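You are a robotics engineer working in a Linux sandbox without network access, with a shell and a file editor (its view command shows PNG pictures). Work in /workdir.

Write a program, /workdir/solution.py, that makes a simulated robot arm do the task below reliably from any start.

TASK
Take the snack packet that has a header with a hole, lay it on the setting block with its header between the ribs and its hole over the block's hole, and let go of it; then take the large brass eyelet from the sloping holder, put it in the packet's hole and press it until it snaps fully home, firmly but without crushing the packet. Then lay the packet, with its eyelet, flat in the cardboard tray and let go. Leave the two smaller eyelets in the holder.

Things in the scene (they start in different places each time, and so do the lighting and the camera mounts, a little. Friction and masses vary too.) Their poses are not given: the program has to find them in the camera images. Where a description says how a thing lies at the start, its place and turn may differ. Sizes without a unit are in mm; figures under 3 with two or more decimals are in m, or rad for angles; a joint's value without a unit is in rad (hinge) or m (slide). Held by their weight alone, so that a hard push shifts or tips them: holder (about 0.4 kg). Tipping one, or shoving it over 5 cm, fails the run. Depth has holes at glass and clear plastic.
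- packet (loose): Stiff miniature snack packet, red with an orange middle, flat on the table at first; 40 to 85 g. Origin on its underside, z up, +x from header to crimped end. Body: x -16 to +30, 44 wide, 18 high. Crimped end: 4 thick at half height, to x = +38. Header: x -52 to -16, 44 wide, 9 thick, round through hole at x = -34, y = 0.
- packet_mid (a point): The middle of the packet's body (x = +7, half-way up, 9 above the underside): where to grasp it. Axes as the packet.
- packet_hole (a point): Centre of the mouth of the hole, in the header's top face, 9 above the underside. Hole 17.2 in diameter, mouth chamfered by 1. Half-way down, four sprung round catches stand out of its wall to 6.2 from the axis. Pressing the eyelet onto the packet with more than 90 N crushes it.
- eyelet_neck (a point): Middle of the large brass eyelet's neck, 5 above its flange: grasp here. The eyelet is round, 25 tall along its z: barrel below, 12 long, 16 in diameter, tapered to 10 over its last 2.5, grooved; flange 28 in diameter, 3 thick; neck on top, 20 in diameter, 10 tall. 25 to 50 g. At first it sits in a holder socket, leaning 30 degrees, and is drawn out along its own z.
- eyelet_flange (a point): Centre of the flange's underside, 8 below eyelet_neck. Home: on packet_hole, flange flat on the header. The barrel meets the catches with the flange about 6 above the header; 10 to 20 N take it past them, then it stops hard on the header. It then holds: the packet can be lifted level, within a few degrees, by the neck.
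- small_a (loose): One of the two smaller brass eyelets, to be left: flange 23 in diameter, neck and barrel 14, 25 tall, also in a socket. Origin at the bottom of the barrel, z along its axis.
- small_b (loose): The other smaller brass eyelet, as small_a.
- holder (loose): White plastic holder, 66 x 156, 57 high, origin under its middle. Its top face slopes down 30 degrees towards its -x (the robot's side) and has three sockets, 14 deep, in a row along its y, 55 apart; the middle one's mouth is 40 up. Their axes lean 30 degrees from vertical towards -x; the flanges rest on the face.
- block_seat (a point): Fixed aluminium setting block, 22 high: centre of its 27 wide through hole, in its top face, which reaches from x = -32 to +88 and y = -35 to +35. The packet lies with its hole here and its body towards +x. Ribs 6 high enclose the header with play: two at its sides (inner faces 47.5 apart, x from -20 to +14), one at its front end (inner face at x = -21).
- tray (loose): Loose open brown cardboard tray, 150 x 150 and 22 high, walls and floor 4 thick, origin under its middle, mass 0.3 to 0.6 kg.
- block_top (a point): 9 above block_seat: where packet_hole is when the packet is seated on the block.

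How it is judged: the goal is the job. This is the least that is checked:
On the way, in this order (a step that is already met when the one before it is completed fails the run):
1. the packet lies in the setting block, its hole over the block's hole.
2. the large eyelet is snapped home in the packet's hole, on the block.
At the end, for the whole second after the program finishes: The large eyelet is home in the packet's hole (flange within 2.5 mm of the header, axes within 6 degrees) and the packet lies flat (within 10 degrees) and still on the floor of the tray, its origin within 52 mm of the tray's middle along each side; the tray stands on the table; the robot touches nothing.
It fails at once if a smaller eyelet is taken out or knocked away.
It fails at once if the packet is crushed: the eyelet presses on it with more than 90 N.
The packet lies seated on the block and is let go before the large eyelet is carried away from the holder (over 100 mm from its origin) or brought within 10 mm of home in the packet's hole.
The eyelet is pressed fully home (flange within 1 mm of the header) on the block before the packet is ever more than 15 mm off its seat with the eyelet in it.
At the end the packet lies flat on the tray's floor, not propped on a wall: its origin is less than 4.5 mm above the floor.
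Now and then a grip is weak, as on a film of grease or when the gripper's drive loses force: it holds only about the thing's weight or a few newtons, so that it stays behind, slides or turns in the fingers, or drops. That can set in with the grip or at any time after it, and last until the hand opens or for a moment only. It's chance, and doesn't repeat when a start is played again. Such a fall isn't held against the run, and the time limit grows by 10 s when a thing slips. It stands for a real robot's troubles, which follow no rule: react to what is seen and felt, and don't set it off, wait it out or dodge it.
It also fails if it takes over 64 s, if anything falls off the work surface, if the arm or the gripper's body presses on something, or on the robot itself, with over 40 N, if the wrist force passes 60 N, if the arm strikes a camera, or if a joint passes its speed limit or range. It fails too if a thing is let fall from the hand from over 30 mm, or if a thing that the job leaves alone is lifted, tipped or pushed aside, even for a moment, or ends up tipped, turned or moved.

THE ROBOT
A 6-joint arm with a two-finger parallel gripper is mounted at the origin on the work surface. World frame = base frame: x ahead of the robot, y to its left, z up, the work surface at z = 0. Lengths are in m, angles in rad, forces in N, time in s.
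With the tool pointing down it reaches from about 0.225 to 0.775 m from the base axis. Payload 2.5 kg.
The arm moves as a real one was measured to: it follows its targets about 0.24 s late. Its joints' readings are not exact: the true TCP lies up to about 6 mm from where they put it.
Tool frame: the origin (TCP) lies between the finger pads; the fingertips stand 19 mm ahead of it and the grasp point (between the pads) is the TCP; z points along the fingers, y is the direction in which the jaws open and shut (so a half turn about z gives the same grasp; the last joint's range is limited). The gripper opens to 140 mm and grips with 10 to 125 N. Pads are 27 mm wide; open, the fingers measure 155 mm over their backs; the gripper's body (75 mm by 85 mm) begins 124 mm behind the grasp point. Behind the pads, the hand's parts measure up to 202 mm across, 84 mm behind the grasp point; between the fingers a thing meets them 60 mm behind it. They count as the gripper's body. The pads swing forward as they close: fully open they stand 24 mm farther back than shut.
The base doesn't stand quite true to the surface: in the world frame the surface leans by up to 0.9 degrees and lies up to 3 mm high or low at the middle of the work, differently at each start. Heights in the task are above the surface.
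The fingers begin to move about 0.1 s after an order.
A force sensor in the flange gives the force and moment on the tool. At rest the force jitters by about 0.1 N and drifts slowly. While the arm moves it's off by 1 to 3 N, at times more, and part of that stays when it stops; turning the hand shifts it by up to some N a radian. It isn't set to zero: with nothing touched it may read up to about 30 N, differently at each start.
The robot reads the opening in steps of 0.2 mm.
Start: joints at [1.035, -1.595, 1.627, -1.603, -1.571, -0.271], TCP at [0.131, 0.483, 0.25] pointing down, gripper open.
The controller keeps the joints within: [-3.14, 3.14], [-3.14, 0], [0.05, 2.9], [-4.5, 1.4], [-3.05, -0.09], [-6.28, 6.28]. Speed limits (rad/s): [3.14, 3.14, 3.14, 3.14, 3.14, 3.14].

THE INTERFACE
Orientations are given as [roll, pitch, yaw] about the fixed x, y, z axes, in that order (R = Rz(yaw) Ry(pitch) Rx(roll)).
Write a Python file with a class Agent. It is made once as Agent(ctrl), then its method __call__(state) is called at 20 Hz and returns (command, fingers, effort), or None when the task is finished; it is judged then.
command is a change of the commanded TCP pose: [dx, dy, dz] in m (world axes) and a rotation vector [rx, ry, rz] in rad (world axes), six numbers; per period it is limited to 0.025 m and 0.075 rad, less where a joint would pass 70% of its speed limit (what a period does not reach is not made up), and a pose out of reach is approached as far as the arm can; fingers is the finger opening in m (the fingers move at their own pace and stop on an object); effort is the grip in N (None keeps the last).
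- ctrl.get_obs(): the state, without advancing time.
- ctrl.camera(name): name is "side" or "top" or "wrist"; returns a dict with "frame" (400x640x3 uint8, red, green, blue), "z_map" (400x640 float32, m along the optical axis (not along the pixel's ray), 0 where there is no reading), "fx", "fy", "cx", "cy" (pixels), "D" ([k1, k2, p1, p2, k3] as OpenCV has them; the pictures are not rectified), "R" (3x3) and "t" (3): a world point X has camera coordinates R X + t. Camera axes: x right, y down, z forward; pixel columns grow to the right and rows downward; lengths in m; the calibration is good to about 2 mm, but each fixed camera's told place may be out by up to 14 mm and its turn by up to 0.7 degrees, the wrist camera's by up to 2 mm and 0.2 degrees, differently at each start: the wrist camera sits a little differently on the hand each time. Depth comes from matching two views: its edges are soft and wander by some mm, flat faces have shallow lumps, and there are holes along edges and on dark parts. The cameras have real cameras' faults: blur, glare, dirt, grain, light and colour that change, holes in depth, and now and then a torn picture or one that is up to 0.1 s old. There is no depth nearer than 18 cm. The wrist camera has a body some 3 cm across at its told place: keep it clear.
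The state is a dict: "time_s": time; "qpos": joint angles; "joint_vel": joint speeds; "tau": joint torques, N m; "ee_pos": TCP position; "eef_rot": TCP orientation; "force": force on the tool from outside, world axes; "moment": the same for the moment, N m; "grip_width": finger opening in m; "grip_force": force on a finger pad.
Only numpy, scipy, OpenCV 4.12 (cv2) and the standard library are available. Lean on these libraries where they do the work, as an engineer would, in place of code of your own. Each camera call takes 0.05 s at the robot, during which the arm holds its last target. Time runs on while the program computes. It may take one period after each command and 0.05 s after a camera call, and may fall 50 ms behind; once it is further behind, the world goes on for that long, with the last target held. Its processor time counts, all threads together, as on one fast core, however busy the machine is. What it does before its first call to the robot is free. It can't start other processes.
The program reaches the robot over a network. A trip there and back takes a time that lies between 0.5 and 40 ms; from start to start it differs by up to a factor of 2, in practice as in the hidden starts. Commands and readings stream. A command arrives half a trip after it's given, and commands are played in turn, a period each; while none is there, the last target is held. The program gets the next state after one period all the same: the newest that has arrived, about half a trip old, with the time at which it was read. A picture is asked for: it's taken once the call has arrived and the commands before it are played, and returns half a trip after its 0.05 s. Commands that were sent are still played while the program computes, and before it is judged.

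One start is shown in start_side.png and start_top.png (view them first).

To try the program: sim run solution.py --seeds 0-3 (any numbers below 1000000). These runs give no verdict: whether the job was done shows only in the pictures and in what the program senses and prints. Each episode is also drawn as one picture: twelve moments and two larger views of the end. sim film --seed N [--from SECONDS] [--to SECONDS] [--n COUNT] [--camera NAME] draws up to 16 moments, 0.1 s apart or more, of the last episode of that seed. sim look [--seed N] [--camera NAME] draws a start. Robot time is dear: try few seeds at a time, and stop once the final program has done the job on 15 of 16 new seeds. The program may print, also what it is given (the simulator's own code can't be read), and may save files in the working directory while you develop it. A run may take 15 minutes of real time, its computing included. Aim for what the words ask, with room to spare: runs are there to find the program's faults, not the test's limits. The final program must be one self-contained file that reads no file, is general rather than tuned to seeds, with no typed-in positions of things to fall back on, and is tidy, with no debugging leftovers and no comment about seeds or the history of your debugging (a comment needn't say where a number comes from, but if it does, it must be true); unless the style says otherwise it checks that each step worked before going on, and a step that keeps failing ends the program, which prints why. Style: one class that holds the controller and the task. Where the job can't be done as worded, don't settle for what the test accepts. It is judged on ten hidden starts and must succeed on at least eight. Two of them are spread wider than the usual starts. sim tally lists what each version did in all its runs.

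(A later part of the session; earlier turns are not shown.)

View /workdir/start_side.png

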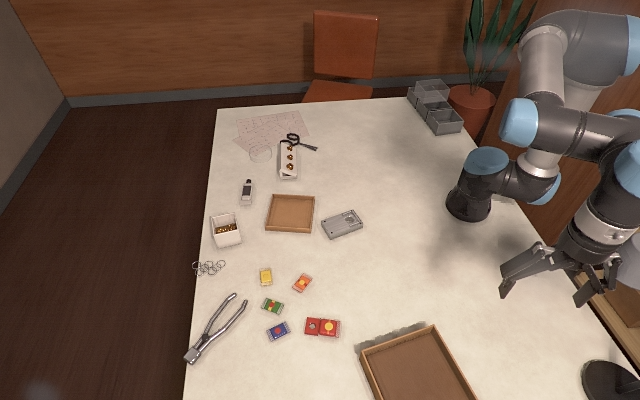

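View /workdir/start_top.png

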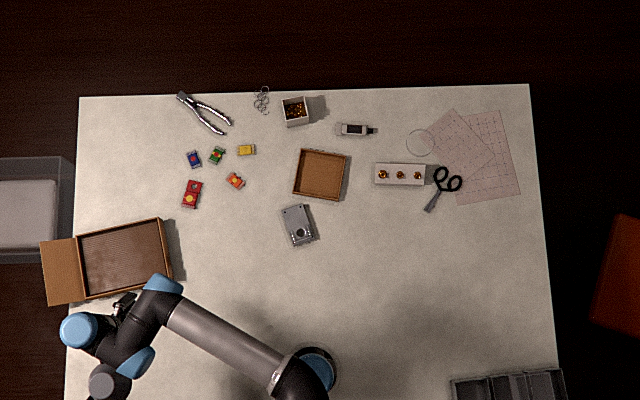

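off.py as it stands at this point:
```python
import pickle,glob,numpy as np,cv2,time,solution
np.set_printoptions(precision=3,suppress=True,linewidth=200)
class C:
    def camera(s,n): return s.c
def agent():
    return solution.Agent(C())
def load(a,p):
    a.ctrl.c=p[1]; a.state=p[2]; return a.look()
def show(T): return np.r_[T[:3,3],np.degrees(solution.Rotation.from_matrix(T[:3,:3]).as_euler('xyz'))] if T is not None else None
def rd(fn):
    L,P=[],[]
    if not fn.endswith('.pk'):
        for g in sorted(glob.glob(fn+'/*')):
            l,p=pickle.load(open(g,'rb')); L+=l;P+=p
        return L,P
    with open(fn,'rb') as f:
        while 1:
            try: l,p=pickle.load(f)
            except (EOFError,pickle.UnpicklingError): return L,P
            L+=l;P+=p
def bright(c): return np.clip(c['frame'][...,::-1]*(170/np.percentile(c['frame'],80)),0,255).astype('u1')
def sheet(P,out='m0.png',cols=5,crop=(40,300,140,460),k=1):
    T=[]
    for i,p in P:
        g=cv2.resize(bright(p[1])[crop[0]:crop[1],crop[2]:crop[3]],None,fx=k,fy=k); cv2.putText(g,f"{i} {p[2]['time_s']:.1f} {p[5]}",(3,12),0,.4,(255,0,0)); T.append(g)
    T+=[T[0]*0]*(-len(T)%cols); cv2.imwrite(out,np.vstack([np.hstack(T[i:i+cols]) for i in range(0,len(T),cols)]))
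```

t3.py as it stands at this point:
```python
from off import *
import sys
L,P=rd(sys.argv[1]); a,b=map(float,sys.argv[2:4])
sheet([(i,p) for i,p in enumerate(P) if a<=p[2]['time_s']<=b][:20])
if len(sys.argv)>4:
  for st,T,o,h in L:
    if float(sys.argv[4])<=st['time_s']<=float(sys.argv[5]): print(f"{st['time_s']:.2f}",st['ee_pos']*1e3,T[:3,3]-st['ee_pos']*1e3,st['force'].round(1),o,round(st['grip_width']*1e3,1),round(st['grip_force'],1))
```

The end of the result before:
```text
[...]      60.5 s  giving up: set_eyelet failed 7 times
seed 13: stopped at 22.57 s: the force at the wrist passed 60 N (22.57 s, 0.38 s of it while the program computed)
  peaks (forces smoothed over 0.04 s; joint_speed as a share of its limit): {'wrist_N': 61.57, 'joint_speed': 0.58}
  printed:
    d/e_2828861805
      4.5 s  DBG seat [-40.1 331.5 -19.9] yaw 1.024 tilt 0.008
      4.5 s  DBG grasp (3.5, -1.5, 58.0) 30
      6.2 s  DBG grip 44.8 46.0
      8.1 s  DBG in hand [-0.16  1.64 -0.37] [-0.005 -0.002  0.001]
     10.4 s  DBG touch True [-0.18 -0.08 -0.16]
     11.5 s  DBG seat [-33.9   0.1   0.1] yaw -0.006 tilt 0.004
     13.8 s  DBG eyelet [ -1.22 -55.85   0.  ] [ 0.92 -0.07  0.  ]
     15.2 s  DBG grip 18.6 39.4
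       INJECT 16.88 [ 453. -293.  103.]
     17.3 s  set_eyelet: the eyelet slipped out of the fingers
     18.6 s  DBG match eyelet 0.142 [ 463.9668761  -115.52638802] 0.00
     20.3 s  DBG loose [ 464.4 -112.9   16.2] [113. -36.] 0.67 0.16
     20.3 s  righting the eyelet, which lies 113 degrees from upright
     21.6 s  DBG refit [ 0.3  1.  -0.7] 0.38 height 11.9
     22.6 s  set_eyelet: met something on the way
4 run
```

```bash
cd /workdir; cat > t8.py <<'E'
from off import *
import sys
out=[]
for f in sys.argv[1:]:
    L,P=rd(f); k=[i for i,p in enumerate(P) if 'loose' in p[5] or 'right' in p[5]][:4]
    out+=[(i,P[i]) for i in k]; out+=[out[-1]]*(-len(out)%4)
sheet(out,cols=4,crop=(0,300,100,540))
E
python3 t3.py d/e_2828481980 0 1 22.3 23.2; python3 t3.py d/e_2828861805 0 3 21.6 23.2; python3 t8.py d/e_2828299323 d/e_2828481980 d/e_2828595229 d/e_2828861805; sim film --seed 13 --from 17 --to 22.6 --n 8 --camera side
```

View /workdir/m0.png

```text
21.62 [ 502.36  -140.7     64.132] [-1.472  1.281 -0.284] [3.4 5.1 1.8] 44.0 44.0 0.0
picture: /workdir/pics/part_1_13.png
Traceback (most recent call last):
  File "/workdir/t3.py", line 4, in <module>
    sheet([(i,p) for i,p in enumerate(P) if a<=p[2]['time_s']<=b][:20])
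    ~~~~~^^^^^^^^^^^^^^^^^^^^^^^^^^^^^^^^^^^^^^^^^^^^^^^^^^^^^^^^^^^^^^
  File "/workdir/off.py", line 26, in sheet
    T+=[T[0]*0]*(-len(T)%cols); cv2.imwrite(out,np.vstack([np.hstack(T[i:i+cols]) for i in range(0,len(T),cols)]))
        ~^^^
IndexError: list index out of range
```

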